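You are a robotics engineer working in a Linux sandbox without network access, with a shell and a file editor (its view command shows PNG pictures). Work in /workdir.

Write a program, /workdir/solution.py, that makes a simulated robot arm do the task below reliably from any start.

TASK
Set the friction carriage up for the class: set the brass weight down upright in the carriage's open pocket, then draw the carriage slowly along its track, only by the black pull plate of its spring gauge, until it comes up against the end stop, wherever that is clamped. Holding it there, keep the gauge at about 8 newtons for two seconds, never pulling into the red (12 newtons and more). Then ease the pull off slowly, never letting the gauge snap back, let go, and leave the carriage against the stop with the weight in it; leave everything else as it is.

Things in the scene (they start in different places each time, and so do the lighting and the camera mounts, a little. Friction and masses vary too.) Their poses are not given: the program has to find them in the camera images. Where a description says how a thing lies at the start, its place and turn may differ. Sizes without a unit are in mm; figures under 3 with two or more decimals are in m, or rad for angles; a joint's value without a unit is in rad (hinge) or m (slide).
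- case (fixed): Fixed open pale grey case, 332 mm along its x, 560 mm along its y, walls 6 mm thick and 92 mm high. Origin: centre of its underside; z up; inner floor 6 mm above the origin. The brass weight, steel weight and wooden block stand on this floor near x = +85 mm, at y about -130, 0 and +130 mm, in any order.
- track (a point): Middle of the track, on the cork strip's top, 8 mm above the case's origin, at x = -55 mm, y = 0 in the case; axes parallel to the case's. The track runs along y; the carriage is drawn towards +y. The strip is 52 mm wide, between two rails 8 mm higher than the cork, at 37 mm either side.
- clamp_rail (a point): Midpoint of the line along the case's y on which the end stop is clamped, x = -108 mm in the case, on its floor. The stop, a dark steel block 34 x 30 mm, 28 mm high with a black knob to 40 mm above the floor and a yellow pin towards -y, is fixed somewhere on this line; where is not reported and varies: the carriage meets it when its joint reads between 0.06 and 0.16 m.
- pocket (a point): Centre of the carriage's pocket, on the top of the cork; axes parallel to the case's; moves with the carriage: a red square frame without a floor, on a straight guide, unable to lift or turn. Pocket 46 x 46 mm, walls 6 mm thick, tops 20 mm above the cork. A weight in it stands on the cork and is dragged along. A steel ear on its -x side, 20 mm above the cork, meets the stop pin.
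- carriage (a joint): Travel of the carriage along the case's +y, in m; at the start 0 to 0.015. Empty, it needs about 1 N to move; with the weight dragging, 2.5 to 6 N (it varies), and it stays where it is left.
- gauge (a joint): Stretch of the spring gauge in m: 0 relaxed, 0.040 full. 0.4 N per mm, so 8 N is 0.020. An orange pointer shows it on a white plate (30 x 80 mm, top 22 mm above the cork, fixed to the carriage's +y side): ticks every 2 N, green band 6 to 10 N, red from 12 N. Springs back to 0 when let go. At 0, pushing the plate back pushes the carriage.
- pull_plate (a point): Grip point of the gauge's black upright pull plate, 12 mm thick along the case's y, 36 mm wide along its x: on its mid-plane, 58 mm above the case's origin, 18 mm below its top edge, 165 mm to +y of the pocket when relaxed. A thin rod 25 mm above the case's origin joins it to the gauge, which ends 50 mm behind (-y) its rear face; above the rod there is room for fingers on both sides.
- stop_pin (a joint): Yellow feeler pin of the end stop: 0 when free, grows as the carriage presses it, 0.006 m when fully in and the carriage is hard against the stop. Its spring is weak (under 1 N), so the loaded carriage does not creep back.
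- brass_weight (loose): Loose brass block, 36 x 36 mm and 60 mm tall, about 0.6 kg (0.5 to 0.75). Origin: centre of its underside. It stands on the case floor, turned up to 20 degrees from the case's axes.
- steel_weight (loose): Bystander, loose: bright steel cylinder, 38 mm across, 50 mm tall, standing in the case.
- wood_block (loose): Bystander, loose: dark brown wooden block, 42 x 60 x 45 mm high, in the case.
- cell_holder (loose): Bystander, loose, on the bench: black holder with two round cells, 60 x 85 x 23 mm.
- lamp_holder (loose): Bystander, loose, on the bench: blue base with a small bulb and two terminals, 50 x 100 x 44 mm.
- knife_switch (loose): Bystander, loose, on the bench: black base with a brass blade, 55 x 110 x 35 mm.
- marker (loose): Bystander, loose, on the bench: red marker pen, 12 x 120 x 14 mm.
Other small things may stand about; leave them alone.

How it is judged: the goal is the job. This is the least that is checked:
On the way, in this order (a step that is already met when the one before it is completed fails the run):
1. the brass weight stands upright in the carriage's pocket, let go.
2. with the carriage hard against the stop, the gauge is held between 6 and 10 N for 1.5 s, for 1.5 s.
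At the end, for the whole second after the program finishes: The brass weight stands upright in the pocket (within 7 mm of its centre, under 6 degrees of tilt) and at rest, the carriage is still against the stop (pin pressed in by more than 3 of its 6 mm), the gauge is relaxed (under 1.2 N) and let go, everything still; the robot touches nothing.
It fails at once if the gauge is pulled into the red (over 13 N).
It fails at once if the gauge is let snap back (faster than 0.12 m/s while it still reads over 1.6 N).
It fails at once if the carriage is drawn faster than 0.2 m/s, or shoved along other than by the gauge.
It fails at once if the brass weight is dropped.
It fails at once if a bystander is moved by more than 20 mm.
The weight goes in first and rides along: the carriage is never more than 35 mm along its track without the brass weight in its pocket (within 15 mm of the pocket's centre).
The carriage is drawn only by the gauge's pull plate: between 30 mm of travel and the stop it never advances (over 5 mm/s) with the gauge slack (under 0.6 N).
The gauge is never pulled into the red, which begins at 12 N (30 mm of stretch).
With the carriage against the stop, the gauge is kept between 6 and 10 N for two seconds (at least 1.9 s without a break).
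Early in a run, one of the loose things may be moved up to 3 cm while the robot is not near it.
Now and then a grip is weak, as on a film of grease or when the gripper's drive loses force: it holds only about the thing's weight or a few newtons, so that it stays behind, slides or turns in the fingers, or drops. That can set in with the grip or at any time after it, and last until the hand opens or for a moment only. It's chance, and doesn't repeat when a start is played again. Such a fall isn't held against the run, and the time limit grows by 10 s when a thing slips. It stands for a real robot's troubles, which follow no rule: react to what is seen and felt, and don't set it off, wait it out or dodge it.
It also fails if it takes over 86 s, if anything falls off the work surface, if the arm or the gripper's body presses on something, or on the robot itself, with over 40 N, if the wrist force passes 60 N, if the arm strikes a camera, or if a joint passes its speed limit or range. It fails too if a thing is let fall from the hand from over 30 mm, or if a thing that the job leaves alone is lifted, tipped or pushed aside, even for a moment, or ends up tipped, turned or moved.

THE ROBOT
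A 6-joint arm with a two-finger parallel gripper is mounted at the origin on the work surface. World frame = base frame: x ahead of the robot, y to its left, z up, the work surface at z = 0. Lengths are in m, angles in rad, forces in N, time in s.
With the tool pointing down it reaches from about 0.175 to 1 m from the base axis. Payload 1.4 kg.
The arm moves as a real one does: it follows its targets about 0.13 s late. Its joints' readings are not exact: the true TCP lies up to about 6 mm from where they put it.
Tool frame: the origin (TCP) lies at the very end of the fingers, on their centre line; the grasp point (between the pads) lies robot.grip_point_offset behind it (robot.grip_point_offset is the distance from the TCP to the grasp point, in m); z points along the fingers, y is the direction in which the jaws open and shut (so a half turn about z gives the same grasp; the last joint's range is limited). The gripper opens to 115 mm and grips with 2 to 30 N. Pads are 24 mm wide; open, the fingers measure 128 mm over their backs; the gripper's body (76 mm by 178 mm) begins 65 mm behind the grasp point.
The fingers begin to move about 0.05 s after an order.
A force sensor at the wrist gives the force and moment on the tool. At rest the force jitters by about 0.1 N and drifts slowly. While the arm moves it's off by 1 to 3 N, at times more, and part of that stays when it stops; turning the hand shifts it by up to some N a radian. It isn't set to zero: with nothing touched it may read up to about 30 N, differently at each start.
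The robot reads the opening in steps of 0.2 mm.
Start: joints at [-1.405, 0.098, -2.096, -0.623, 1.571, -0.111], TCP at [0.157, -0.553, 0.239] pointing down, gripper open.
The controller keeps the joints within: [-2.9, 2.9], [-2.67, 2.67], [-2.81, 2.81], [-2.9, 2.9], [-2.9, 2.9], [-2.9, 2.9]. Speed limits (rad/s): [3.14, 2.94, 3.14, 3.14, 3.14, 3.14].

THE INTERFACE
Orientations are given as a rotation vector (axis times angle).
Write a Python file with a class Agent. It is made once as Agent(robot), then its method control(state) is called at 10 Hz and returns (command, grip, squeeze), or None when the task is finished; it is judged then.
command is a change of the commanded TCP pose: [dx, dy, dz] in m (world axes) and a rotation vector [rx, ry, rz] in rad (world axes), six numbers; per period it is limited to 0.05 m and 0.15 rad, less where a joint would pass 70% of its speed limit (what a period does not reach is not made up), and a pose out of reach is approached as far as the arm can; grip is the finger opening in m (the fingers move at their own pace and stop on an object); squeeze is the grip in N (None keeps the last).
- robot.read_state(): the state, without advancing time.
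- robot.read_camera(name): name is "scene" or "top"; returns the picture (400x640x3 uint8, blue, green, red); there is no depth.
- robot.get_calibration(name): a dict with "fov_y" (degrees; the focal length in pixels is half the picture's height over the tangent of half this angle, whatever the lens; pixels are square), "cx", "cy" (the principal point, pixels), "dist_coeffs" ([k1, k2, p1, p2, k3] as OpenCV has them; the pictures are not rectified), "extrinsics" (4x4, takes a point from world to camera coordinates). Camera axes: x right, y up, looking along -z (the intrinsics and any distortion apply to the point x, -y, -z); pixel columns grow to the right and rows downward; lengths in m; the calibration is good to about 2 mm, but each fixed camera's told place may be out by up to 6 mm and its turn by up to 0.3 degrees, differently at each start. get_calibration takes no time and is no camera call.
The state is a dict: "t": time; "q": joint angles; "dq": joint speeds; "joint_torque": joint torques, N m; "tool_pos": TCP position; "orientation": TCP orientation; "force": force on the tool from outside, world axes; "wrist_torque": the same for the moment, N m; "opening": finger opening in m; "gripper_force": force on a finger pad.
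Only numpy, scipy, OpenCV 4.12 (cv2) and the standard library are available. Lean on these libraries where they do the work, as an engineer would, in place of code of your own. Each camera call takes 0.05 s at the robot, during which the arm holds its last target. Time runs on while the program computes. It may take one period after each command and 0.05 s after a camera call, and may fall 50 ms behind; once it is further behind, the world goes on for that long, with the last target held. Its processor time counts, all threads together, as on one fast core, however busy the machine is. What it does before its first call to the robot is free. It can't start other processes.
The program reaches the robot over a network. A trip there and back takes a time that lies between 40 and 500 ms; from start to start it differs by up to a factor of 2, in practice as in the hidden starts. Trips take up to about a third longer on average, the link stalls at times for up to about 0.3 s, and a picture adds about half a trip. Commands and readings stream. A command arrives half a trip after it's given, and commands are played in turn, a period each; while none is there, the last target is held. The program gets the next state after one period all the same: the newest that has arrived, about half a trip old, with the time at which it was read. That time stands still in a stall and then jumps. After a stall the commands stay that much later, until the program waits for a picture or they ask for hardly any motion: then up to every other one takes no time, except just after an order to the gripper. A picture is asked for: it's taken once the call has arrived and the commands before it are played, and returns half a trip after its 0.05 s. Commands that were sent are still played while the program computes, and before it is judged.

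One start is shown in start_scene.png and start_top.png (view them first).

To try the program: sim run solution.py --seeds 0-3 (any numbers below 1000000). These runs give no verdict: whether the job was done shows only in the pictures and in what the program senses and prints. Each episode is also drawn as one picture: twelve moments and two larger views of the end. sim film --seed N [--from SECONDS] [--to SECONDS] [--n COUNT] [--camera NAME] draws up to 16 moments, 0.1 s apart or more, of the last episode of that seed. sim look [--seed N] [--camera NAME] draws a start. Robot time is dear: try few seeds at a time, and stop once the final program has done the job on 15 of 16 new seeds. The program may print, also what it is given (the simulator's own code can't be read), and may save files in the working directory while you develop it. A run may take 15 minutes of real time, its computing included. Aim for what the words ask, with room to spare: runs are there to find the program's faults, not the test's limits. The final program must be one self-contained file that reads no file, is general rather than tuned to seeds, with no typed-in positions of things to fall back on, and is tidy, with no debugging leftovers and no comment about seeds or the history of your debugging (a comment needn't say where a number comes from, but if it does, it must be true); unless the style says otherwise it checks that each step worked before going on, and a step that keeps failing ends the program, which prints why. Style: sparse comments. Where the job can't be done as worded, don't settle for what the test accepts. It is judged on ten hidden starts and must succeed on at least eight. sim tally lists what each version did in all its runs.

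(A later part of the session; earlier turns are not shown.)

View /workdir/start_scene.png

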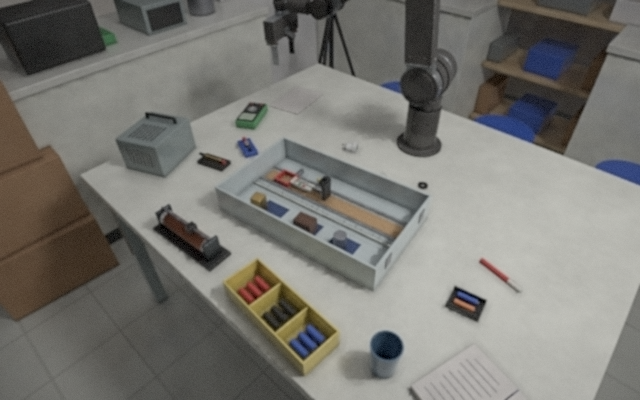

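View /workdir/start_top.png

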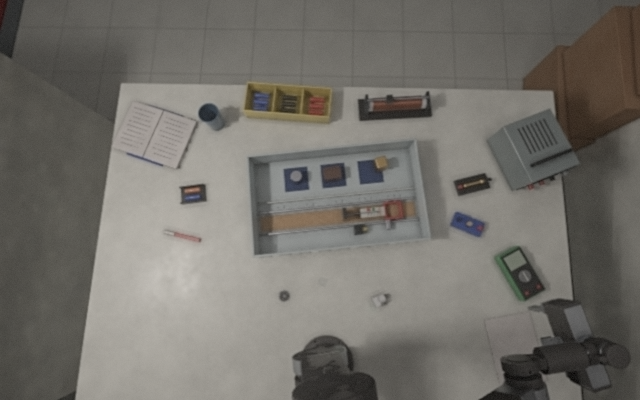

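```bash
cd /workdir && cat -n solution.py | sed -n 1,460p
```

```bash
cd /workdir && cat -n solution.py | sed -n 460,900p
```

```bash
cd /workdir && cat /tmp/t19.py; cat /tmp/t20.py; cat /tmp/lib.py; ls data data/c2; sim tally
```

```text
     1	"""Loads the friction carriage with the brass weight and draws it to its stop by the spring gauge."""
     2	import itertools
     3	
     4	import cv2
     5	import numpy as np
     6	from scipy.optimize import least_squares
     7	from scipy.spatial.distance import cdist
     8	from scipy.spatial.transform import Rotation as Rot
     9	
    10	# Geometry, m: in the case's frame, but the carriage's parts from the pocket and the gripper's body from the TCP.
    11	FLOOR, CORK, RAIL_TOP, RIM = 0.006, 0.008, 0.016, 0.092
    12	INNER = np.array([0.160, 0.274])
    13	TRACK_X, STOP_X, LANE_X = -0.055, -0.108, 0.005
    14	RAILS_X = (-0.096, 0.020)
    15	MAT_X, MAT_HALF, MAT_YS = 0.090, 0.042, (-0.13, 0.0, 0.13)
    16	POCKET_TOP, SCALE_TOP, STOP_TOP = 0.028, 0.030, 0.034
    17	SCALE_Y, PLATE_Y, POCKET_TO_STOP = 0.069, 0.165, 0.0527
    18	PLATE_THICKNESS, PLATE_GRIP_Z, PLATE_TOP = 0.012, 0.058, 0.076
    19	WEIGHT_HALF = np.array([0.018, 0.018, 0.030])
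    20	STEEL_RADIUS, STEEL_TOP = 0.019, 0.056
    21	BODY_HALF, BODY_CENTRE = np.array([0.0205, 0.0887, 0.036]), np.array([0, 0, -0.1332])
    22	
    23	SPRING = 400.0
    24	HOLD_STRETCH, HOLD_TIME, ARM_GIVE = 0.0203, 2.3, 0.001
    25	PULL_SPEED, TIGHTEN_SPEED, EASE_SPEED = 0.025, 0.010, 0.015
    26	GRIP_HEIGHT, TRAVEL_Z = 0.031, 0.12
    27	WEIGHT_SQUEEZE, PLATE_SQUEEZE = 16.0, 20.0
    28	TOPPLED_ON_RAILS, TOPPLED_ON_FLOOR = np.radians([30, 50])
    29	PERIOD, PICTURE_HEIGHT = 0.1, 400
    30	
    31	CORNERS = np.array(list(itertools.product((-1, 1), repeat=3)), float)
    32	
    33	
    34	def turn(yaw):
    35	    return Rot.from_rotvec([0, 0, yaw])
    36	
    37	
    38	def rigid(rotation, position):
    39	    T = np.eye(4)
    40	    T[:3, :3], T[:3, 3] = rotation.as_matrix(), position
    41	    return T
    42	
    43	
    44	def apply(T, points):
    45	    return points @ T[:3, :3].T + T[:3, 3]
    46	
    47	
    48	def rectangle(x, y, z, half_x, half_y):
    49	    return np.array([[x + a * half_x, y + b * half_y, z] for a, b in ((-1, -1), (1, -1), (1, 1), (-1, 1))])
    50	
    51	
    52	def inside(X, Y, x, y, half_x, half_y):
    53	    return ((abs(X - x) < half_x) & (abs(Y - y) < half_y)).astype(np.float32)
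    54	
    55	
    56	def grey(im):
    57	    return im.mean(-1)
    58	
    59	
    60	def warmth(im):
    61	    return im[..., 2] - im[..., 0]
    62	
    63	
    64	def redness(im):
    65	    return im[..., 2] - im[..., 1]
    66	
    67	
    68	def yellowness(im):
    69	    return 1.6 * im[..., 1] - im[..., 0] - 0.6 * im[..., 2]
    70	
    71	
    72	class Camera:
    73	    def __init__(self, calibration, extrinsics=None):
    74	        self.calibration = calibration
    75	        self.E = np.array(calibration["extrinsics"]) if extrinsics is None else extrinsics
    76	        focal = PICTURE_HEIGHT / 2 / np.tan(np.radians(calibration["fov_y"]) / 2)
    77	        self.K = np.array([[focal, 0, calibration["cx"]], [0, focal, calibration["cy"]], [0, 0, 1]])
    78	
    79	    def moved(self, frame, error=np.zeros(6)):
    80	        """This camera, its mount corrected by `error`, looking at points given in `frame`."""
    81	        return Camera(self.calibration, rigid(Rot.from_rotvec(error[3:]), error[:3]) @ self.E @ frame)
    82	
    83	    @property
    84	    def position(self):
    85	        return np.linalg.inv(self.E)[:3, 3]
    86	
    87	    def project(self, points):
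    88	        local = apply(self.E, points.reshape(-1, 3)) * (1, -1, -1)
    89	        pixels, _ = cv2.projectPoints(local, np.zeros(3), np.zeros(3), self.K, np.array(self.calibration["dist_coeffs"]))
    90	        return pixels.reshape(*points.shape[:-1], 2)
    91	
    92	    def plan(self, image, xs, ys, z):
    93	        """The picture resampled on a horizontal plane, indexed [x, y]."""
    94	        X, Y = np.meshgrid(xs, ys, indexing="ij")
    95	        return sample(image, self.project(np.stack([X, Y, np.full_like(X, z)], -1)))
    96	
    97	    def over_walls(self, points):
    98	        ray = self.position - points
    99	        at_rim = points[:, :2] + ray[:, :2] * ((RIM - points[:, 2]) / ray[:, 2])[:, None]
   100	        return (points[:, 2] > RIM) | (abs(at_rim) < INNER - 0.007).all(1)
   101	
   102	    def silhouette(self, corners):
   103	        return cv2.convexHull(self.project(corners).astype(np.float32), returnPoints=False)[:, 0]
   104	
   105	
   106	def sample(image, pixels):
   107	    return cv2.remap(image, pixels.astype(np.float32), None, cv2.INTER_CUBIC, borderMode=cv2.BORDER_REPLICATE)
   108	
   109	
   110	def outline(polygon, spacing=0.004, margin=0.004):
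   111	    """Points along a convex polygon's sides, their directions, and its centre."""
   112	    points, along = [], []
   113	    for a, b in zip(polygon, np.roll(polygon, -1, 0)):
   114	        length = np.linalg.norm(b - a)
   115	        s = np.linspace(margin, length - margin, max(2, int(length / spacing)))
   116	        points.append(a + np.outer(s / length, b - a))
   117	        along.append(np.tile((b - a) / length, (len(s), 1)))
   118	    points = np.vstack(points)
   119	    return np.stack([points, np.vstack(along), np.broadcast_to(polygon.mean(0), points.shape)], 1)
   120	
   121	
   122	def find_edges(camera, feature, marks, reach, contrast):
   123	    """Seeks, across each outline mark, where `feature` falls most steeply outwards (a colour picture: changes most).
   124	
   125	    Returns the marks' points, the pixels found and the normals, for those that have such an edge.
   126	    """
   127	    points, along, centre = marks.transpose(1, 0, 2)
   128	    pixel = camera.project(points)
   129	    tangent = camera.project(points + 0.001 * along) - pixel
   130	    normal = tangent[:, ::-1] * (1, -1) / np.linalg.norm(tangent, axis=1)[:, None]
   131	    normal *= np.sign(((pixel - camera.project(centre)) * normal).sum(1))[:, None]
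   132	    steps = np.arange(-reach - 0.75, reach + 0.76, 0.25)
   133	    profile = sample(feature, pixel[:, None] + steps[:, None] * normal[:, None])
   134	    fall = profile[:, :-6] - profile[:, 6:]
   135	    if fall.ndim == 3:
   136	        fall = np.linalg.norm(fall, axis=2)
   137	    best = fall.argmax(1)
   138	    good = (fall.max(1) > contrast) & (best > 0) & (best < fall.shape[1] - 1)
   139	    return points[good], (pixel + steps[3 + best, None] * normal)[good], normal[good]
   140	
   141	
   142	def fit(start, spread, views, reaches):
   143	    """Fits a model's edges to pictures; returns its parameters and the share of marks that agree.
   144	
   145	    `views` lists (camera_of, marks_of, feature, contrast): for given parameters, the camera that
   146	    looks at the model's own frame and the outline marks it can see. `spread` is the prior about `start`.
   147	    """
   148	    start, spread = np.array(start, float), np.array(spread, float)
   149	    x = start
   150	    for reach in reaches:
   151	        found, total = [], 0
   152	        for camera_of, marks_of, feature, contrast in views:
   153	            camera = camera_of(x)
   154	            marks = marks_of(camera, x)
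   155	            total += len(marks)
   156	            if len(marks):
   157	                points, pixels, normals = find_edges(camera, feature, marks, reach, contrast)
   158	                if len(points):
   159	                    found.append((camera_of, points, pixels, normals))
   160	
   161	        def misses(p):
   162	            return np.concatenate([[]] + [((camera_of(p).project(points) - pixels) * normals).sum(1)
   163	                                          for camera_of, points, pixels, normals in found])
   164	
   165	        x = least_squares(lambda p: np.r_[misses(p), 0.5 * (p - start) / spread], x, x_scale=spread,
   166	                          loss="cauchy", f_scale=reach / 4, max_nfev=6).x
   167	    return x, (abs(misses(x)) < 0.8).sum() / max(total, 1)
   168	
   169	
   170	def locate_case(cameras, pictures):
   171	    """The case's pose in the world, both corrected cameras in the case's frame, and how well that fits."""
   172	    step = 0.008
   173	    xs, ys = np.arange(-0.1, 1.3, step), np.arange(-0.9, 0.9, step)
   174	    top = pictures["top"]
   175	    plan = cameras["top"].plan(np.clip(warmth(top) / (grey(top) + 10), -0.4, 0.4), xs, ys, CORK)
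   176	    A, B = np.meshgrid(*[np.arange(-35, 36) * step] * 2, indexing="ij")
   177	    candidates = []
   178	    for yaw in np.radians(np.arange(-60, 61, 3)):
   179	        X, Y = np.cos(yaw) * A + np.sin(yaw) * B, np.cos(yaw) * B - np.sin(yaw) * A
   180	        template = inside(X, Y, TRACK_X, 0, 0.026, 0.26) - sum(inside(X, Y, MAT_X, y, MAT_HALF, MAT_HALF) for y in MAT_YS)
   181	        _, score, _, (j, i) = cv2.minMaxLoc(cv2.matchTemplate(plan, template, cv2.TM_CCORR))
   182	        candidates.append((score, xs[i + 35], ys[j + 35], yaw))
   183	    mats = np.vstack([outline(rectangle(MAT_X, y, FLOOR, MAT_HALF, MAT_HALF), 0.006, 0.008) for y in MAT_YS])
   184	    cork = outline(rectangle(TRACK_X, 0.13, CORK, 0.026, 0.11), 0.006)
   185	    cork = cork[abs(cork[:, 1, 1]) > 0.5]
   186	
   187	    def frame(p):
   188	        return rigid(turn(p[2]), [p[0], p[1], 0])
   189	
   190	    def corrected(name, p):
   191	        return cameras[name].moved(frame(p), p[3:9] if name == "top" else p[9:])
   192	
   193	    views = [(lambda p, name=name: corrected(name, p),
   194	              lambda camera, p, marks=marks: marks[camera.over_walls(marks[:, 0])], feature, contrast)
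   195	             for name, im in pictures.items()
   196	             for marks, feature, contrast in ((mats, -im[..., 2], 14), (cork, warmth(im), 6))]
   197	    spread = [0.05, 0.05, 0.2] + ([0.003] * 3 + [0.0025] * 3) * 2
   198	    p, agreement = fit(np.r_[max(candidates)[1:], np.zeros(12)], spread, views, (6, 4, 2, 1.5))
   199	    return frame(p), {name: corrected(name, p) for name in cameras}, agreement
   200	
   201	
   202	def along_track(camera):
   203	    return lambda p: camera.moved(rigid(turn(0), [0, p[0], 0]))
   204	
   205	
   206	def locate_pocket(cameras, pictures, span):
   207	    """The pocket's y within `span`, from the white scale fixed to it, and how well that fits."""
   208	    ys = np.arange(span[0] - 0.06, span[1] + 0.06, 0.001) + SCALE_Y
   209	    score = 0
   210	    for name, im in pictures.items():
   211	        strip = cameras[name].plan(im[..., 0], TRACK_X + np.linspace(-0.011, 0.011, 8), ys, SCALE_TOP).mean(0)
   212	        score = score + np.correlate(strip, np.r_[[-2.0] * 20, [1.0] * 80, [-2.0] * 20], "valid")
   213	    start = ys[60 + score.argmax()] - SCALE_Y
   214	
   215	    def ends(half_length):
   216	        marks = outline(rectangle(TRACK_X, SCALE_Y, SCALE_TOP, 0.015, half_length), 0.002)
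   217	        return marks[(abs(marks[:, 1, 0]) > 0.5) & (abs(marks[:, 0, 0] - TRACK_X) > 0.004)]
   218	
   219	    # Blur makes the white scale look longer than it is; the scene camera sees its front face too.
   220	    front = ends(0.0443)
   221	    marks = {"top": ends(0.0418), "scene": front[front[:, 0, 1] > SCALE_Y]}
   222	    views = [(along_track(cameras[name]), lambda camera, p, name=name: marks[name], im[..., 1], 10)
   223	             for name, im in pictures.items()]
   224	    (y,), agreement = fit([start], [0.01], views, (2.5, 1.5))
   225	    return y, agreement
   226	
   227	
   228	def locate_stop(camera, picture):
   229	    """The end stop's y, and how well that fits."""
   230	    ys = np.arange(-0.14, 0.08, 0.001)
   231	    strip = camera.plan(picture, STOP_X + np.linspace(-0.011, 0.011, 8), ys, STOP_TOP).mean(0)
   232	    score = np.correlate(grey(strip), np.r_[[0.0] * 12, [-1.0] * 30, [2.5] * 12], "valid")
   233	    score += 4 * np.correlate(yellowness(strip), np.r_[[2.5] * 12, [-1.0] * 30, [0.0] * 12], "valid")
   234	    ends = outline(rectangle(STOP_X, 0, STOP_TOP, 0.017, 0.015), 0.002)
   235	    ends = ends[abs(ends[:, 1, 0]) > 0.5]
   236	    views = [(along_track(camera), lambda camera, p: ends, -picture[..., 1], 6)]
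   237	    (y,), agreement = fit([ys[27 + score.argmax()]], [0.01], views, (2, 1.5))
   238	    return y, agreement
   239	
   240	
   241	def box_outline(camera, half):
   242	    corners = CORNERS * half
   243	    return outline(corners[camera.silhouette(corners)], 0.003)
   244	
   245	
   246	def brassness(camera, picture):
   247	    """Per pixel, 0 to 1: how strongly coloured it is, and how much yellower than the cork."""
   248	    im = cv2.GaussianBlur(picture, (0, 0), 0.8)
   249	    ys = np.arange(-0.22, 0.22, 0.004)
   250	    floor = camera.plan(im, np.array([0.03, 0.035]), ys, FLOOR).reshape(-1, 3)
   251	    im = im * (100 * np.median(floor.mean(1, keepdims=True) / (floor + 1), 0) / np.median(floor))
   252	    saturation = warmth(im) / (grey(im) + 5)
   253	    hue = (im[..., 1] - im[..., 0]) / np.maximum(warmth(im), 1)
   254	    track = camera.plan(np.dstack([saturation, hue]), TRACK_X + np.array([-0.01, 0, 0.01]),
   255	                        np.arange(-0.26, 0.26, 0.004), CORK)
   256	    coloured = track[(track[..., 0] > 0.2) & (track[..., 1] > 0.3)]
   257	    cork_hue = np.median(coloured[:, 1]) if len(coloured) > 20 else 0.48
   258	    return (np.clip(saturation / 0.25 - 0.3, 0, 1) * np.clip((hue - cork_hue - 0.015) / 0.07, 0, 1)).astype(np.float32)
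   259	
   260	
   261	def find_brass(cameras, pictures):
   262	    """Roughly where the brass weight is, as x and y; None if it is out of sight."""
   263	    xs, ys = np.arange(-0.15, 0.15, 0.002), np.arange(-0.264, 0.264, 0.002)
   264	    plans = [cameras[name].plan(brassness(cameras[name], im), xs, ys, 0.045) for name, im in pictures.items()]
   265	    score = cv2.blur(np.mean(plans, 0), (15, 15))
   266	    i, j = np.unravel_index(score.argmax(), score.shape)
   267	    return np.array([xs[i], ys[j]]) if score.max() > 0.25 else None
   268	
   269	
   270	def weight_fits(cameras, pictures, pose_of, starts, spread, above=0.0, upright=True):
   271	    """Fits the brass block, whose centre is at `pose_of(parameters)`: first by colour, then by sharp edges."""
   272	    lid = outline(rectangle(0, 0, WEIGHT_HALF[2], *WEIGHT_HALF[:2]), 0.003)
   273	
   274	    def view(name, feature, contrast, whole=True):
   275	        def marks_of(camera, p):
   276	            marks = box_outline(camera, WEIGHT_HALF) if whole else lid
   277	            points = apply(pose_of(p), marks[:, 0])
   278	            return marks[cameras[name].over_walls(points) & (points[:, 2] > above)]
   279	
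   280	        return lambda p: cameras[name].moved(pose_of(p)), marks_of, feature, contrast
   281	
   282	    by_hue = [view(name, brassness(cameras[name], im), 0.15) for name, im in pictures.items()]
   283	    by_warmth = [view(name, warmth(im) + yellowness(im), 8) for name, im in pictures.items()]
   284	    by_edges = [view(name, im, 15, whole=name != "top" or not upright) for name, im in pictures.items()]
   285	    rough = [fit(start, spread, views, (4, 2.5))[0] for start in starts for views in (by_hue, by_warmth)]
   286	    return [fit(p, np.divide(spread, 2), by_edges, (2, 1.5, 1.5)) for p in rough + ([] if upright else starts)]
   287	
   288	
   289	def fit_weight(*args, **kwargs):
   290	    return max(weight_fits(*args, **kwargs), key=lambda result: result[1])
   291	
   292	
   293	def standing(p):
   294	    """The pose of the block's centre, from the x, y, z of its underside and its yaw."""
   295	    return rigid(turn(p[3]), p[:3] + np.array([0, 0, WEIGHT_HALF[2]]))
   296	
   297	
   298	def on_floor(place):
   299	    return place[0] > RAILS_X[1] + WEIGHT_HALF[0]
   300	
   301	
   302	def locate_standing_weight(cameras, pictures, near):
   303	    """The x, y, z and yaw of the upright brass block, and how well that fits."""
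   304	    z, z_spread = (FLOOR, 1e-5) if on_floor(near) else (0.01, 0.001)
   305	    starts = [(*near, z, yaw) for yaw in np.radians([-30, 0, 30])]
   306	    return fit_weight(cameras, pictures, standing, starts, [0.01, 0.01, z_spread, 1])
   307	
   308	
   309	def locate_fallen_weight(cameras, pictures, first_pictures, near):
   310	    """The pose of the brass block however it lies."""
   311	    def pose_of(p):
   312	        return rigid(Rot.from_euler("ZYZ", p[3:]), p[:3])
   313	
   314	    def warm(im):
   315	        return np.clip(5 * warmth(im) / (grey(im) + 5) - 0.4, 0, 1)
   316	
   317	    # Faces that mirror the cork or the pocket lose the brass hue, but are still warm where the case was grey.
   318	    brass = {name: np.maximum(brassness(cameras[name], im), warm(im) - warm(first_pictures[name]))
   319	             + 0.7 * warm(im) - 0.85 for name, im in pictures.items()}
   320	
   321	    def overlap(p):
   322	        score = 0
   323	        for name, image in brass.items():
   324	            hull = cv2.convexHull(cameras[name].project(apply(pose_of(p), CORNERS * WEIGHT_HALF)).astype(np.float32))
   325	            x, y, w, h = cv2.boundingRect(hull)
   326	            mask = cv2.fillConvexPoly(np.zeros((h, w), np.uint8), np.int32((hull - (x, y)) * 16), 1, shift=4)
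   327	            score += image[y:y + h, x:x + w][mask > 0].sum()
   328	        return score
   329	
   330	    def lowest(p):
   331	        return apply(pose_of(p), CORNERS * WEIGHT_HALF)[:, 2].min()
   332	
   333	    def best_place(heading, tilt):
   334	        z = 0.01 - lowest(np.r_[0, 0, 0, heading, tilt, 0])
   335	        steps = (-0.012, -0.004, 0.004, 0.012)
   336	        return max((np.r_[near + (dx, dy), z, heading, tilt, 0] for dx in steps for dy in steps), key=overlap)
   337	
   338	    def merit(result):
   339	        p, agreement = result
   340	        return agreement + overlap(p) / max(overlap(starts[-1]), 1) - 50 * max(0, abs(lowest(p) - 0.01) - 0.007)
   341	
   342	    attitudes = [(heading, tilt) for tilt, span in ((0, 90), (30, 360), (60, 360), (90, 180))
   343	                 for heading in range(0, span, 30)]
   344	    starts = sorted((best_place(*np.radians(attitude)) for attitude in attitudes), key=overlap)[-6:]
   345	    p, _ = max(weight_fits(cameras, pictures, pose_of, starts, [0.01] * 3 + [0.5, 0.5, 0.01], upright=False), key=merit)
   346	    return pose_of(p)
   347	
   348	
   349	def locate_arm(cameras, sightings, base):
   350	    """Corrects `base`, the robot's pose in the case's frame, so that the gripper's body lies where it was seen."""
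   351	    def corrected(p):
   352	        return rigid(turn(p[3]), p[:3]) @ base
   353	
   354	    def clear_of_wrist(camera, p):
   355	        marks = box_outline(camera, BODY_HALF)
   356	        return marks[abs(marks[:, 0, 1]) > 0.045]
   357	
   358	    def view(name, tool, im):
   359	        def camera_of(p):
   360	            return cameras[name].moved(corrected(p) @ tool @ rigid(turn(p[4]), BODY_CENTRE))
   361	
   362	        return camera_of, clear_of_wrist, -grey(im), 8
   363	
   364	    views = [view(name, tool, im) for tool, pictures in sightings for name, im in pictures.items()]
   365	    rough, _ = fit(np.zeros(5), [0.01] * 3 + [0.0005] * 2, views, (6, 4))
   366	    # Depth along the scene camera's line of sight is the least certain, so it is tried both ways.
   367	    sight = np.r_[cameras["scene"].position, 0, 0] / np.linalg.norm(cameras["scene"].position)
   368	    fits = [fit(rough + depth * sight, [0.01] * 3 + [0.003, 0.01], views, (2, 1.5)) for depth in (-0.005, 0, 0.005)]
   369	    p, agreement = max(fits, key=lambda result: result[1])
   370	    return corrected(p), agreement
   371	
   372	
   373	def bystander_points(camera, picture, weight_pose):
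   374	    """Floor-plan points of the wooden block (by its colour) and the steel weight (by its round top)."""
   375	    step = 0.002
   376	    xs, ys = np.arange(0.0, 0.16, step), np.arange(-0.27, 0.27, step)
   377	    X, Y = np.meshgrid(xs, ys, indexing="ij")
   378	    weight = np.zeros(picture.shape[:2], np.uint8)
   379	    hull = cv2.convexHull(camera.project(apply(weight_pose, CORNERS * WEIGHT_HALF)).round().astype(np.int32))
   380	    cv2.fillConvexPoly(weight, hull, 1)
   381	    weight = camera.plan(cv2.dilate(weight, np.ones((5, 5), np.uint8)), xs, ys, STEEL_TOP) > 0
   382	    plan = camera.plan(picture, xs, ys, STEEL_TOP)
   383	    tint = cv2.blur(redness(plan) / (grey(plan) + 20), (3, 3))
   384	    tint -= np.median(tint)
   385	    wood = cv2.morphologyEx(((tint > 0.09) & ~weight).astype(np.uint8), cv2.MORPH_OPEN, np.ones((6, 6), np.uint8)) > 0
   386	
   387	    gradient = cv2.Sobel(plan[..., 2], -1, 0, 1) + 1j * cv2.Sobel(plan[..., 2], -1, 1, 0)
   388	    direction = gradient ** 2 / (abs(gradient) ** 2 + 20 ** 2)
   389	    ring = step * (np.arange(-12, 13)[:, None] + 1j * np.arange(-12, 13))
   390	    radial = np.exp(2j * np.angle(ring) - ((abs(ring) - STEEL_RADIUS) / step) ** 2)
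   391	    roundness = cv2.filter2D(direction.real, -1, radial.real) + cv2.filter2D(direction.imag, -1, radial.imag)
   392	    roundness[cv2.dilate((wood | weight).astype(np.uint8), np.ones((9, 9), np.uint8)) > 0] = 0
   393	    centre = roundness.argmax()
   394	    steel = np.hypot(X - X.flat[centre], Y - Y.flat[centre]) < STEEL_RADIUS + step
   395	    return np.c_[X[wood | steel], Y[wood | steel]]
   396	
   397	
   398	def clearance(points, obstacles):
   399	    to_walls = (INNER - abs(points)).min()
   400	    return min(to_walls, cdist(points, obstacles).min()) if len(obstacles) else to_walls
   401	
   402	
   403	def plan_grasp(weight, obstacles):
   404	    """The hand's yaw and opening that leave the fingers most room."""
   405	    def room(yaw):
   406	        fingers = [(a, side * b, 0) for a in (-0.012, 0, 0.012) for b in (0.023, 0.030) for side in (-1, 1)]
   407	        return clearance(turn(yaw).apply(fingers)[:, :2] + weight[:2], obstacles)
   408	
   409	    yaws = (weight[3] + np.array([0, np.pi / 2]) + np.pi / 2) % np.pi - np.pi / 2
   410	    # Among the rails the block may lean across them; jaws shutting that way set it straight.
   411	    crosswise = -0.001 if on_floor(weight) else 0.005
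   412	    yaw = max(yaws, key=lambda yaw: min(room(yaw), 0.040) + crosswise * abs(yaw))
   413	    return yaw, 2 * (WEIGHT_HALF[0] + 0.005 + np.clip(room(yaw) / 2 - 0.002, 0, 0.005))
   414	
   415	
   416	def hand_rotation(yaw):
   417	    return turn(yaw) * Rot.from_rotvec([np.pi, 0, 0])
   418	
   419	
   420	def headroom(tool, pocket, obstacles):
   421	    """The least height of the open hand above what is beneath it."""
   422	    fingers = itertools.product((-0.012, 0, 0.012), (-0.035, -0.02, 0.02, 0.035), np.linspace(-0.08, 0, 9))
   423	    body = itertools.product((-0.055, 0.021), np.linspace(-0.089, 0.089, 9), np.linspace(-0.17, -0.0765, 8))
   424	    points = apply(tool, np.array([*fingers, *body]))
   425	    x, y, z = points.T
   426	    ground = [np.full_like(z, FLOOR),
   427	              RAIL_TOP * inside(x, y, np.mean(RAILS_X), 0, np.ptp(RAILS_X) / 2, 1),
   428	              SCALE_TOP * inside(x, y, TRACK_X, pocket + 0.04, 0.033, 0.073),
   429	              PLATE_TOP * inside(x, y, TRACK_X, pocket + PLATE_Y, 0.026, 0.016),
   430	              RIM * (1 - inside(x, y, 0, 0, *(INNER - 0.008))),
   431	              STEEL_TOP * (cdist(points[:, :2], obstacles).min(1) < 0.006)]
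   432	    return (z - np.max(ground, 0)).min()
   433	
   434	
   435	def plan_stand_up(fallen, pocket, obstacles, pad_depth):
   436	    """Tool poses that take the fallen block and stand it on the free end of the cork; None if there is no room."""
   437	    up, plans = np.array([0, 0, 1.0]), []
   438	    for axis in (a for a in (fallen[:3, 2], -fallen[:3, 2]) if a[2] > -0.2):
   439	        heading, tilt = np.arctan2(axis[1], axis[0]), np.arccos(axis[2])
   440	        block = rigid(Rot.from_euler("ZY", [heading, tilt]), fallen[:3, 3])
   441	        for lean, flip, (along, raised), side in itertools.product(
   442	                np.radians(range(0, 51, 10)), (0, np.pi), ((0.012, 0), (0.012, 0.005), (0.016, 0.009)), (-1, 1)):
   443	            rotation = Rot.from_euler("ZY", [heading, lean]) * hand_rotation(flip)
   444	            take = rigid(rotation, block[:3, 3] + along * axis + raised * up + pad_depth * rotation.apply(up))
   445	            put = standing([TRACK_X, 0.13, CORK, side * np.pi / 2]) @ np.linalg.inv(block) @ take
   446	            # The last joint's range limits the yaw, and the wrist dips when the hand leans towards the base.
   447	            if tilt - lean < np.radians(56) and all(tool[1, 1] < 0.5 and tool[0, 2] < 0.45 for tool in (take, put)):
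   448	                room = min(headroom(tool, pocket, obstacles) for tool in (take, put))
   449	                spin = Rot.from_matrix(put[:3, :3] @ take[:3, :3].T).magnitude()
   450	                cost = 0.002 * abs(2 * lean - tilt) + 0.001 * spin + 0.2 * raised
   451	                plans.append((min(room, 0.007) - cost, room, take, put))
   452	    _, room, take, put = max(plans, key=lambda plan: plan[0], default=(0, 0, None, None))
   453	    return (take, put) if room > 0.001 else None
   454	
   455	
   456	class Abort(Exception):
   457	    pass
   458	
   459	
   460	class Agent:
```

```text
   460	class Agent:
   461	    """The job is one generator of commands; positions are the true TCP's, in the case's frame."""
   462	
   463	    def __init__(self, robot):
   464	        self.robot = robot
   465	        self.history, self.sightings = [], []
   466	        self.grip, self.squeeze = 0.06, WEIGHT_SQUEEZE
   467	        self.cameras = self.first_pictures = None
   468	        self.base = self.position = self.rotation = None
   469	        self.pocket = self.pocket_at_stop = None
   470	        self.unloaded = self.load = None
   471	        self.seated = False
   472	        self.job = self.run()
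   473	
   474	    def control(self, state):
   475	        self.note(state)
   476	        try:
   477	            return next(self.job, None)
   478	        except Abort as reason:
   479	            print(f"Giving up at {state['t']:.1f} s: {reason}")
   480	            return None
   481	
   482	    # Sensing
   483	
   484	    def note(self, state):
   485	        if not self.history or state["t"] > self.state["t"]:
   486	            self.history.append(state)
   487	
   488	    @property
   489	    def state(self):
   490	        return self.history[-1]
   491	
   492	    def reported_pose(self):
   493	        return rigid(Rot.from_rotvec(self.state["orientation"]), self.state["tool_pos"])
   494	
   495	    def tool_pose(self):
   496	        return self.base @ self.reported_pose()
   497	
   498	    def tool_position(self):
   499	        return self.tool_pose()[:3, 3]
   500	
   501	    def force(self, samples=3):
   502	        return self.base[:3, :3] @ np.mean([s["force"] for s in self.history[-samples:]], 0)
   503	
   504	    def look(self, *names):
   505	        pictures = {name: self.robot.read_camera(name).astype(np.float32) for name in names or ("top", "scene")}
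   506	        self.note(self.robot.read_state())
   507	        return pictures
   508	
   509	    def holds(self, width):
   510	        return abs(self.state["opening"] - width) < 0.004
   511	
   512	    # Moving
   513	
   514	    def command(self, shift=(0, 0, 0), spin=(0, 0, 0)):
   515	        axes = self.base[:3, :3].T
   516	        return np.r_[axes @ shift, axes @ spin], self.grip, self.squeeze
   517	
   518	    def move(self, *waypoints, speed=0.15, rotation=None, ramp=0.4, unless=lambda: False):
   519	        """Follows the waypoints with rounded corners; stops short and returns False once `unless()` holds."""
   520	        path = np.vstack([self.position, *waypoints])
   521	        distance = np.r_[0, np.cumsum(np.linalg.norm(np.diff(path, axis=0), axis=1))] + 1e-9 * np.arange(len(path))
   522	        goal = self.rotation if rotation is None else rotation
   523	        spin = (goal * self.rotation.inv()).as_rotvec()
   524	        count = int(np.ceil(max(distance[-1] / speed, np.linalg.norm(spin) / 1.0) / PERIOD))
   525	        share = np.linspace(0, 1, count + 1)
   526	        track = np.column_stack([np.interp(share * distance[-1], distance, axis) for axis in path.T] + [share])
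   527	        window = round(ramp / PERIOD)
   528	        steps = np.column_stack([np.convolve(axis, np.ones(window) / window) for axis in np.diff(track, axis=0).T])
   529	        for step in steps:
   530	            if unless():
   531	                return False
   532	            self.position = self.position + step[:3]
   533	            self.rotation = Rot.from_rotvec(spin * step[3]) * self.rotation
   534	            yield self.command(step[:3], spin * step[3])
   535	        return True
   536	
   537	    def settle(self):
   538	        """Waits until the readings show the arm at rest at its commanded place, or at rest for long."""
   539	        for waited in range(20):
   540	            yield self.command()
   541	            recent = self.history[-3:]
   542	            still = np.ptp([s["tool_pos"] for s in recent], axis=0).max() < 0.0004
   543	            arrived = np.linalg.norm(self.tool_position() - self.position) < 0.0015
   544	            if still and waited >= 2 and (arrived or waited >= 12):
   545	                return
   546	
   547	    def close_on(self, width, squeeze):
   548	        self.grip, self.squeeze = 0.0, squeeze
   549	        for _ in range(20):
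   550	            yield self.command()
   551	            openings = [s["opening"] for s in self.history[-3:]]
   552	            if np.ptp(openings) < 0.0005 and min(s["gripper_force"] for s in self.history[-2:]) > 1:
   553	                break
   554	        return self.holds(width)
   555	
   556	    def open_to(self, opening):
   557	        self.grip = opening
   558	        for _ in range(20):
   559	            yield self.command()
   560	            if self.state["opening"] > opening - 0.002:
   561	                return
   562	        raise Abort("the fingers do not open")
   563	
   564	    # The job
   565	
   566	    def run(self):
   567	        self.find_apparatus()
   568	        yield from self.load_weight()
   569	        yield from self.draw_carriage()
   570	
   571	    def find_apparatus(self):
   572	        told = {name: Camera(self.robot.get_calibration(name)) for name in ("top", "scene")}
   573	        for _ in range(3):
   574	            pictures = self.look()
   575	            case, self.cameras, case_fit = locate_case(told, pictures)
   576	            self.pocket, pocket_fit = locate_pocket(self.cameras, pictures, (-0.22, -0.15))
   577	            stop, stop_fit = locate_stop(self.cameras["top"], pictures["top"])
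   578	            if case_fit > 0.55 and pocket_fit > 0.4 and stop_fit > 0.4:
   579	                self.first_pictures = pictures
   580	                self.pocket_at_stop = stop - POCKET_TO_STOP
   581	                self.set_base(np.linalg.inv(case))
   582	                return
   583	        raise Abort("the case, the carriage or the stop cannot be made out")
   584	
   585	    def visit(self, place, yaw=0):
   586	        """Goes to a place above the case and returns both pictures from there."""
   587	        yield from self.move(place, speed=0.3, rotation=hand_rotation(yaw), ramp=0.5)
   588	        yield from self.settle()
   589	        pictures = self.look()
   590	        self.sightings = self.sightings[-3:] + [(self.reported_pose(), pictures)]
   591	        return pictures
   592	
   593	    def set_base(self, base):
   594	        self.base = base
   595	        self.position, self.rotation = self.tool_position(), Rot.from_matrix(self.tool_pose()[:3, :3])
   596	
   597	    def calibrate_arm(self):
   598	        base, agreement = locate_arm(self.cameras, self.sightings, self.base)
   599	        if agreement < 0.4:
   600	            raise Abort("the hand cannot be made out")
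   601	        self.set_base(base)
   602	
   603	    def survey(self, places):
   604	        """Looks from the given y's in turn until the brass weight is in sight."""
   605	        for y in places:
   606	            pictures = yield from self.visit([-0.085, y, TRAVEL_Z])
   607	            near = find_brass(self.cameras, pictures)
   608	            if near is not None and (on_floor(near) or abs(near[1] - y) > 0.15):
   609	                return pictures, near
   610	        raise Abort("the weight is nowhere to be seen")
   611	
   612	    def load_weight(self):
   613	        yield from self.visit([TRACK_X, 0.07, TRAVEL_Z])
   614	        pictures, near = yield from self.survey((-0.13, 0.17))
   615	        previous, handled = np.full(2, np.inf), False
   616	        for _ in range(6):
   617	            displaced = handled and np.linalg.norm(near - previous) > 0.007
   618	            fallen = locate_fallen_weight(self.cameras, pictures, self.first_pictures, near) if displaced else np.eye(4)
   619	            if abs(fallen[2, 2]) < np.cos(TOPPLED_ON_FLOOR if on_floor(near) else TOPPLED_ON_RAILS):
   620	                print("The weight has fallen over.")
   621	                handled = not (yield from self.stand_up(fallen, self.obstacles(pictures, fallen)))
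   622	            else:
   623	                weight, agreement = locate_standing_weight(self.cameras, pictures, near)
   624	                if agreement > 0.4:
   625	                    seen_twice, previous = np.linalg.norm(weight[:2] - previous) < 0.003, weight[:2]
   626	                    handled = yield from self.move_weight(weight, self.obstacles(pictures, standing(weight)), seen_twice)
   627	            if handled and self.position[1] < 0:
   628	                pictures, near = yield from self.survey((self.pocket + 0.24, -0.13))
   629	                y, agreement = locate_pocket(self.cameras, pictures, (self.pocket - 0.02, self.pocket + 0.02))
   630	                if agreement > 0.7 and abs(y - self.pocket) > 0.002:
   631	                    self.pocket = y
   632	                if self.weight_in_pocket(pictures):
   633	                    print("The weight stands in the pocket.")
   634	                    return
   635	            else:
   636	                pictures, near = yield from self.survey((-0.13, 0.17))
   637	        raise Abort("the weight could not be set in the pocket")
   638	
   639	    def obstacles(self, pictures, weight_pose):
   640	        plate = rectangle(TRACK_X, self.pocket + PLATE_Y, 0, 0.018, PLATE_THICKNESS / 2)[:, :2]
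   641	        return np.vstack([bystander_points(self.cameras["top"], pictures["top"], weight_pose), plate])
   642	
   643	    def move_weight(self, weight, obstacles, seen_twice):
   644	        """One try at taking the upright weight to the pocket; returns whether it was touched."""
   645	        yaw, opening = plan_grasp(weight, obstacles)
   646	        self.grip, self.seated = opening, False
   647	        pictures = yield from self.visit([*weight[:2], weight[2] + 0.13], yaw)
   648	        self.calibrate_arm()
   649	        if not (seen_twice or self.still_there(weight, pictures["scene"])):
   650	            print("The weight is no longer where it was seen.")
   651	            return False
   652	        if (yield from self.pick(weight[:3] + (0, 0, GRIP_HEIGHT), WEIGHT_SQUEEZE)):
   653	            yield from self.deliver(weight, yaw, obstacles)
   654	        yield from self.open_to(opening)
   655	        yield from self.move([*self.position[:2], TRAVEL_Z], speed=0.12, ramp=0.3)
   656	        return True
   657	
   658	    def stand_up(self, fallen, obstacles):
   659	        plan = plan_stand_up(fallen, self.pocket, obstacles, self.robot.grip_point_offset)
   660	        if plan is None:
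   661	            print("There seems to be no room to take it.")
   662	            return False
   663	        take, put = plan
   664	        self.grip, stood = 0.056, False
   665	        clear = take[:3, 3] - 0.06 * take[:3, 2]
   666	        yield from self.move([*self.position[:2], 0.14], [*clear[:2], 0.14], speed=0.3, rotation=Rot.from_matrix(take[:3, :3]))
   667	        yield from self.move(clear, speed=0.15, ramp=0.2)
   668	        yield from self.settle()
   669	        if (yield from self.pick(take[:3, 3], 28.0)):
   670	            yield from self.move([*self.position[:2], 0.135], speed=0.1, ramp=0.2)
   671	            yield from self.move([*put[:2, 3], 0.135], speed=0.2, rotation=Rot.from_matrix(put[:3, :3]), unless=self.lost)
   672	            yield from self.settle()
   673	            if not self.lost():
   674	                yield from self.set_down(put[2, 3], 0.008)
   675	                stood = not self.lost()
   676	        yield from self.open_to(0.056)
   677	        clear = self.position - 0.05 * self.rotation.apply([0, 0, 1])
   678	        yield from self.move(clear, [*clear[:2], max(clear[2], 0.14)], speed=0.15, ramp=0.2)
   679	        return stood
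   680	
   681	    def still_there(self, weight, picture):
   682	        seen, agreement = fit_weight(self.cameras, {"scene": picture}, standing, [weight], [0.01, 0.01, 1e-5, 0.02])
   683	        near = find_brass(self.cameras, {"scene": picture})
   684	        return (near is not None and np.linalg.norm(near - weight[:2]) < 0.025
   685	                and agreement > 0.4 and np.linalg.norm(seen[:2] - weight[:2]) < 0.004)
   686	
   687	    def weight_in_pocket(self, pictures):
   688	        centred = np.array([TRACK_X, self.pocket, CORK, 0])
   689	        near = find_brass(self.cameras, pictures)
   690	        if near is None or np.linalg.norm(near - centred[:2]) > 0.03:
   691	            return False
   692	        seen, agreement = fit_weight(self.cameras, pictures, standing, [centred], [0.01, 0.01, 0.01, 0.02], above=0.035)
   693	        slack = 1.5 if self.seated else 1.0
   694	        return agreement > 0.45 / slack and (abs(seen - centred)[:3] < slack * np.array([0.009, 0.009, 0.011])).all()
   695	
   696	    def pick(self, place, squeeze):
   697	        """Advances along the fingers to `place`, grips, and checks that the weight comes up."""
   698	        free = self.force()
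   699	
   700	        def bumped():
   701	            return self.force(1)[2] - free[2] > 7
   702	
   703	        yield from self.move(place - 0.035 * self.rotation.apply([0, 0, 1]), speed=0.1, ramp=0.2)
   704	        arrived = yield from self.move(place, speed=0.04, ramp=0.2, unless=bumped)
   705	        yield from self.settle()
   706	        if not arrived or bumped():
   707	            print("The fingers met something on the way down.")
   708	            return False
   709	        self.unloaded = self.force()[2]
   710	        if (yield from self.close_on(2 * WEIGHT_HALF[0], squeeze)):
   711	            yield from self.move(place + (0, 0, 0.008), speed=0.04, ramp=0.2)
   712	            yield from self.settle()
   713	            self.load = self.unloaded - self.force()[2]
   714	            if self.load > 3 and not self.lost():
   715	                return True
   716	            yield from self.move(place + (0, 0, 0.001), speed=0.03, ramp=0.2)
   717	            yield from self.settle()
   718	        print("The weight did not come up.")
   719	        return False
   720	
   721	    def lost(self):
   722	        return not self.holds(2 * WEIGHT_HALF[0])
   723	
   724	    def load_share(self):
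   725	        return (self.unloaded - self.force(2)[2]) / self.load
   726	
   727	    def deliver(self, weight, yaw, obstacles):
   728	        """Carries the weight into the pocket, or back to its place if it will not go in."""
   729	        route = [weight[:2], (LANE_X, weight[1]), (LANE_X, self.pocket), (TRACK_X, self.pocket)]
   730	        swept = np.vstack([np.linspace(a, b, 30) for a, b in zip(route, route[1:])])
   731	        height = GRIP_HEIGHT + 0.012 + (SCALE_TOP if clearance(swept[10:], obstacles) > 0.034 else PLATE_TOP)
   732	        if not (yield from self.carry(route, height, hand_rotation(np.round(yaw / (np.pi / 2)) * np.pi / 2))):
   733	            return
   734	        early = yield from self.set_down(CORK + GRIP_HEIGHT, POCKET_TOP - CORK + 0.003)
   735	        self.seated = abs(early) < 0.005
   736	        if early > 0.012 and not self.lost() and self.slide_in_fingers() < early - 0.010:
   737	            print("The weight met the pocket's rim.")
   738	            if (yield from self.carry(route[::-1], height, hand_rotation(yaw))):
   739	                yield from self.set_down(weight[2] + GRIP_HEIGHT, 0.008)
   740	
   741	    def carry(self, route, height, rotation):
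   742	        yield from self.move([*route[0], height], speed=0.1, ramp=0.2)
   743	        ahead = [[*point, height] for point in route[1:]]
   744	
   745	        def lighter():
   746	            return self.lost() or self.load_share() < 0.55
   747	
   748	        if not (yield from self.move(*ahead, speed=0.2, rotation=rotation, unless=lighter)):
   749	            yield from self.settle()
   750	            # The force reading wanders, so a partial loss of load counts only if the weight is seen to have slid.
   751	            if self.lost() or self.load_share() < 0.2 or (self.load_share() < 0.7 and self.slide_in_fingers() > 0.008):
   752	                print("The weight slipped in the fingers.")
   753	                return False
   754	            leg = np.argmin([cdist([self.position[:2]], np.linspace(a, b, 30)).min() for a, b in zip(route, route[1:])])
   755	            yield from self.move(*ahead[leg:], speed=0.1, rotation=rotation, unless=self.lost)
   756	        yield from self.settle()
   757	        if self.lost():
   758	            print("The weight slipped from the fingers.")
   759	        return not self.lost()
   760	
   761	    def set_down(self, seat, margin):
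   762	        """Lowers the weight, slowly for the last `margin`, until it is borne; returns how far above `seat` that was."""
   763	        above, loaded = self.position[:2], self.force()
   764	
   765	        def touching():
   766	            return self.force(2)[2] - loaded[2] > 3.5
   767	
   768	        stages = ((seat + margin + 0.015, 0.08), (seat + margin, 0.025), (seat, 0.009), (seat - 0.008, 0.004))
   769	        for _ in range(4):
   770	            for z, speed in stages:
   771	                if z < self.position[2] and not (yield from self.move([*above, z], speed=speed, ramp=0.1, unless=touching)):
   772	                    break
   773	            if self.tool_position()[2] < seat + 0.005:
   774	                break
   775	            yield from self.settle()
   776	            if touching():
   777	                break
   778	        early = self.tool_position()[2] - seat
   779	        yield from self.move([*above, seat + early - 0.0005], speed=0.05, ramp=0.1)
   780	        return early
   781	
   782	    def slide_in_fingers(self):
   783	        pictures = self.look("scene")
   784	        tool = self.tool_pose()
   785	        (_, slide), _ = fit_weight(self.cameras, pictures, lambda p: tool @ rigid(hand_rotation(0), [p[0], 0, p[1]]),
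   786	                                   [(0, 0), (0, 0.01), (0, 0.02)], [0.01, 0.01], above=0.035)
   787	        return slide
   788	
   789	    def draw_carriage(self):
   790	        for _ in range(3):
   791	            yield from self.reach_plate()
   792	            slack = self.force()
   793	            held = (yield from self.close_on(PLATE_THICKNESS, PLATE_SQUEEZE)) and (yield from self.pull_and_hold(slack))
   794	            yield from self.let_go(0.008 if held else 0.028)
   795	            yield from self.move([*self.position[:2], TRAVEL_Z], speed=0.1)
   796	            yield from self.settle()
   797	            pictures = self.look()
   798	            self.find_pocket(pictures)
   799	            if not self.weight_in_pocket(pictures):
   800	                raise Abort("the weight no longer stands in the pocket")
   801	            if held and abs(self.pocket - self.pocket_at_stop) < 0.0035:
   802	                print(f"Done: the loaded carriage is seen {1000 * (self.pocket - self.pocket_at_stop):+.1f} mm from the stop.")
   803	                return
   804	        raise Abort("the gauge could not be held with the carriage at the stop")
   805	
   806	    def find_pocket(self, pictures):
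   807	        for name in ("top", "scene"):
   808	            y, agreement = locate_pocket(self.cameras, {name: pictures[name]}, (self.pocket - 0.01, self.pocket_at_stop + 0.01))
   809	            if agreement > 0.6:
   810	                self.pocket = y
   811	                return
   812	        raise Abort("the carriage cannot be made out")
   813	
   814	    def reach_plate(self):
   815	        self.grip = 0.036
   816	        # Slightly ahead of the plate, so that the closing fingers cannot push the carriage back.
   817	        y = self.pocket + PLATE_Y + 0.002
   818	        yield from self.move([TRACK_X, y, 0.095], speed=0.2, ramp=0.3)
   819	        yield from self.move([TRACK_X, y, PLATE_GRIP_Z - self.robot.grip_point_offset], speed=0.05)
   820	        yield from self.settle()
   821	
   822	    def pull_and_hold(self, slack):
   823	        """Draws the carriage to the stop, holds the gauge and eases it off; `slack` is the force read before gripping."""
   824	        def felt():
   825	            return slack[1] - self.force()[1]
   826	
   827	        def trouble():
   828	            return not self.holds(PLATE_THICKNESS) or felt() > 10.5
   829	
   830	        z = self.position[2]
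   831	        goal = expected = self.pocket_at_stop + PLATE_Y + HOLD_STRETCH + ARM_GIVE
   832	        yield from self.move([TRACK_X, expected - 0.012, z], speed=PULL_SPEED, unless=trouble)
   833	        for tolerance in (0.0012, 0.002, 0.003):
   834	            yield from self.move([TRACK_X, goal, z], speed=TIGHTEN_SPEED, ramp=0.2, unless=trouble)
   835	            yield from self.settle()
   836	            since = self.state["t"]
   837	            seen, _ = locate_pocket(self.cameras, self.look(), (self.pocket - 0.01, self.pocket_at_stop + 0.01))
   838	            if not self.holds(PLATE_THICKNESS):
   839	                break
   840	            # Three readings of the gauge: from where the carriage is seen, from where the stop is, and as felt.
   841	            unstretched = self.tool_position()[1] - PLATE_Y
   842	            readings = np.array([unstretched - seen, unstretched - self.pocket_at_stop, felt() / SPRING])
   843	            stretch = np.median(readings)
   844	            if abs(stretch - HOLD_STRETCH) < tolerance:
   845	                while self.state["t"] < since + HOLD_TIME and self.holds(PLATE_THICKNESS):
   846	                    yield self.command()
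   847	                if not self.holds(PLATE_THICKNESS):
   848	                    break
   849	                print("Gauge held: {:.1f} N by the carriage, {:.1f} by the stop, {:.1f} felt.".format(*readings * SPRING))
   850	                yield from self.move(self.position - (0, stretch - 0.003, 0), speed=EASE_SPEED)
   851	                return True
   852	            goal = min(self.position[1] + HOLD_STRETCH - stretch, expected + 0.006)
   853	        print("The pull had to be broken off.")
   854	        return False
   855	
   856	    def let_go(self, stretch):
   857	        """Opens the fingers slowly, so that the plate follows the rear one until the gauge is relaxed."""
   858	        yield from self.settle()
   859	        for opening in np.arange(self.state["opening"], PLATE_THICKNESS + 2 * stretch, 0.002):
   860	            self.grip = opening
   861	            yield self.command()
   862	        yield from self.open_to(max(self.grip, self.state["opening"], 0.026) + 0.01)
```

```text
from lib import *
import os
tl=[];out={}
for f in sorted(glob.glob('/workdir/data/c2/s*.pkl')):
    d=pickle.load(open(f,'rb'));k=os.path.basename(f)[1:-4];p={n:d['im'][n][0].astype('f4') for n in d['cal']}
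    T,C,a=locate_case({n:Camera(c) for n,c in d['cal'].items()},p);out[k]=(C,p)
    pk,b=locate_pocket(C,p,(-.22,-.15));st,c=locate_stop(C['top'],p['top']);n=find_brass(C,p);w,e=locate_standing_weight(C,p,n)
    print(k,f'case {a:.2f} pocket {pk*1e3:.1f} {b:.2f}',[round(1e3*float(locate_pocket(C,{m:p[m]},(-.22,-.15))[0]-pk),1) for m in C],f'stop {st*1e3:.1f} {c:.2f} weight',w*[1e3,1e3,1e3,57],f'{e:.2f}',(n-w[:2])*1e3)
    m=np.clip(C['top'].plan(p['top'],np.arange(-.02,-.165,-.001),np.arange(.1,-.24,-.001),STOP_TOP)*1.5,0,255).astype('u1')
    for y in(st-.015,st+.015): cv2.line(m,(int((.1-y)*1e3),110),(int((.1-y)*1e3),135),(0,255,0))
    for y in(pk-.029,pk+.029): cv2.line(m,(int((.1-y)*1e3),0),(int((.1-y)*1e3),6),(0,255,0))
    cv2.putText(m,k,(3,16),0,.6,(0,255,255),2);tl.append(cv2.resize(m,None,fx=1.45,fy=1.45))
sheet(tl,4);pickle.dump(out,open('/tmp/c2.pkl','wb'))
from lib import *
O=pickle.load(open('/tmp/c2.pkl','rb'));tl=[]
for k in('32','46','21','34'):
    C,p=O[k];c=C['scene'];pk=locate_pocket(C,{'top':p['top']},(-.22,-.15))[0]
    P=np.vstack([outline(rectangle(MAT_X,y,FLOOR,MAT_HALF,MAT_HALF),.008)[:,0] for y in MAT_YS]+[outline(rectangle(TRACK_X,0,CORK,.026,.26),.012)[:,0],outline(rectangle(0,0,RIM,.163,.277),.012)[:,0],outline(rectangle(TRACK_X,pk+SCALE_Y,SCALE_TOP,.015,.04),.006)[:,0]])
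    tl.append(crop(c,p['scene'],[0,0,.04],w=210,h=160,k=4,txt=k,pts=c.project(P)))
sheet(tl,2)
for k,(C,p) in O.items():
    ys=np.arange(-.14,.08,.001);st,a=locate_stop(C['top'],p['top'])
    pl=C['top'].plan(p['top'],STOP_X+np.linspace(-.004,.004,5),ys,.028).mean(0)
    y=yellowness(pl)+warmth(pl);sc=np.correlate(y,np.r_[[-.5]*14,[1]*14,[-.5]*14],'same')/14;sc[:21]=0;sc[-21:]=0;i=sc.argmax()
    s2=sc.copy();s2[max(0,i-15):i+15]=0
    print(k,f'{st*1e3:.1f} {a:.2f} pin-stop {(ys[i]-.0005-st)*1e3:.1f} peak {sc[i]:.1f} next {s2.max():.1f}')
import sys;sys.path[:0]=['/workdir']
import pickle,glob,time
from solution import *
np.set_printoptions(precision=1,suppress=True,linewidth=200,floatmode='fixed')
R={3:'20330659452',0:'20446322400',1:'20444801550',2:'20461274253',4:'20440777471',5:'20467038476',6:'20482050423',7:'20477732459',8:'20492496094'}
def load(k):
    d=pickle.load(open(f'/workdir/data/run_{R.get(k,k)}.pkl','rb'));d['C']={n:Camera(*c) for n,c in d['cams'].items()}
    d['S']=[]
    for ims,st,off in d['shots']:
        pose=rigid(Rot.from_rotvec(st['orientation']),st['tool_pos'])
        if 'case' in d: pose=np.linalg.inv(d['case'])@pose;pose[:3,3]+=off
        elif off is not None: pose=off@pose
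        d['S'].append(({n:im.astype('f4') for n,im in ims.items()},st,pose))
    return d
def crop(cam,im,P,w=60,h=50,k=5,txt='',pts=()):
    c=cam.project(np.array(P,float)).round();t=cv2.resize(cv2.getRectSubPix(np.clip(im*1.3,0,255).astype('u1'),(w+1,h+1),tuple(map(float,c))),None,fx=k,fy=k,interpolation=cv2.INTER_CUBIC)
    for p in pts: cv2.circle(t,tuple(((p-c+[w/2+.5,h/2+.5])*k-.5).round().astype(int).tolist()),1,(0,255,0),-1)
    cv2.putText(t,txt,(5,20),0,.6,(0,255,255),2);return t
def sheet(tl,n,f='/tmp/a.png'):
    tl=list(tl)
    while len(tl)%n: tl.append(tl[0]*0)
    cv2.imwrite(f,np.vstack([np.hstack(tl[i:i+n]) for i in range(0,len(tl),n)]))
R2={7:'20872931864',8:'20874382246',9:'20879771467',10:'20873081309',11:'20916414097',12:'20912479077',13:'20917747030',14:'20921957654'}
DR={9:'21019357453',10:'21017650027',11:'21019564229',12:'21022219078',13:'21046628475',14:'21040318866'}
data:
c2
cap_1799219766199600043.pkl
cap_1799219766244952160.pkl
cap_1799219766394593456.pkl
cap_1799219766708673728.pkl
cap_1799219770452495754.pkl
cap_1799219770925916480.pkl
cap_1799219770937582170.pkl
cap_1799219771758175779.pkl
exp1.pkl
run_20330659452.pkl
run_20440777471.pkl
run_20444801550.pkl
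run_20446322400.pkl
run_20461274253.pkl
run_20467038476.pkl
run_20477732459.pkl
run_20482050423.pkl
run_20492496094.pkl
run_20872931864.pkl
run_20873081309.pkl
run_20874382246.pkl
run_20879771467.pkl
run_20912479077.pkl
run_20916414097.pkl
run_20917747030.pkl
run_20921957654.pkl
run_21017650027.pkl
run_21019357453.pkl
run_21019564229.pkl
run_21022219078.pkl
run_21040318866.pkl
run_21046628475.pkl
run_21295379677.pkl
run_21346565103.pkl
run_21347522341.pkl
run_21352999293.pkl
run_21537564302.pkl
run_21549750963.pkl

data/c2:
s100.pkl
s109.pkl
s111.pkl
s112.pkl
s20.pkl
s21.pkl
s22.pkl
s23.pkl
s24.pkl
s25.pkl
s26.pkl
s27.pkl
s28.pkl
s29.pkl
s30.pkl
s31.pkl
s32.pkl
s33.pkl
s34.pkl
s35.pkl
s36.pkl
s37.pkl
s38.pkl
s39.pkl
s40.pkl
s41.pkl
s42.pkl
s43.pkl
s44.pkl
s45.pkl
s46.pkl
s47.pkl
version 1, cap.py: 8 runs, on seeds 0-7; peak wrist force 0 N, highest fall 0 mm, largest shift of a thing to be left alone 0 mm
version 2, exp1.py: 1 runs, on seeds 3; peak wrist force 0 N, highest fall 0 mm, largest shift of a thing to be left alone 0 mm
version 3, dev.py: 1 runs, on seeds 3; peak wrist force 12 N, highest fall 0 mm, largest shift of a thing to be left alone 0 mm
version 4, dev.py: 8 runs, on seeds 0-2,4-8; peak wrist force 12 N, highest fall 0 mm, largest shift of a thing to be left alone 0 mm
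version 5, dev.py: 8 runs, on seeds 7-14; peak wrist force 16 N, highest fall 0 mm, largest shift of a thing to be left alone 0 mm
version 6, drop.py: 6 runs, on seeds 9-14; peak wrist force 8 N, highest fall 4 mm, largest shift of a thing to be left alone 0 mm
version 7, drop.py: 4 runs, on seeds 9-10,13-14; peak wrist force 20 N, highest fall 10 mm, largest shift of a thing to be left alone 0 mm
version 8, fault.py: 2 runs, on seeds 10-11; peak wrist force 12 N, highest fall 0 mm, largest shift of a thing to be left alone 0 mm
version 9, solution.py as it stands: 16 runs, on seeds 100-115; peak wrist force 17 N, highest fall 0 mm, largest shift of a thing to be left alone 0 mm
version 10, cap.py: 32 runs, on seeds 20-47,100,109,111-112; peak wrist force 0 N, highest fall 0 mm, largest shift of a thing to be left alone 0 mm
```

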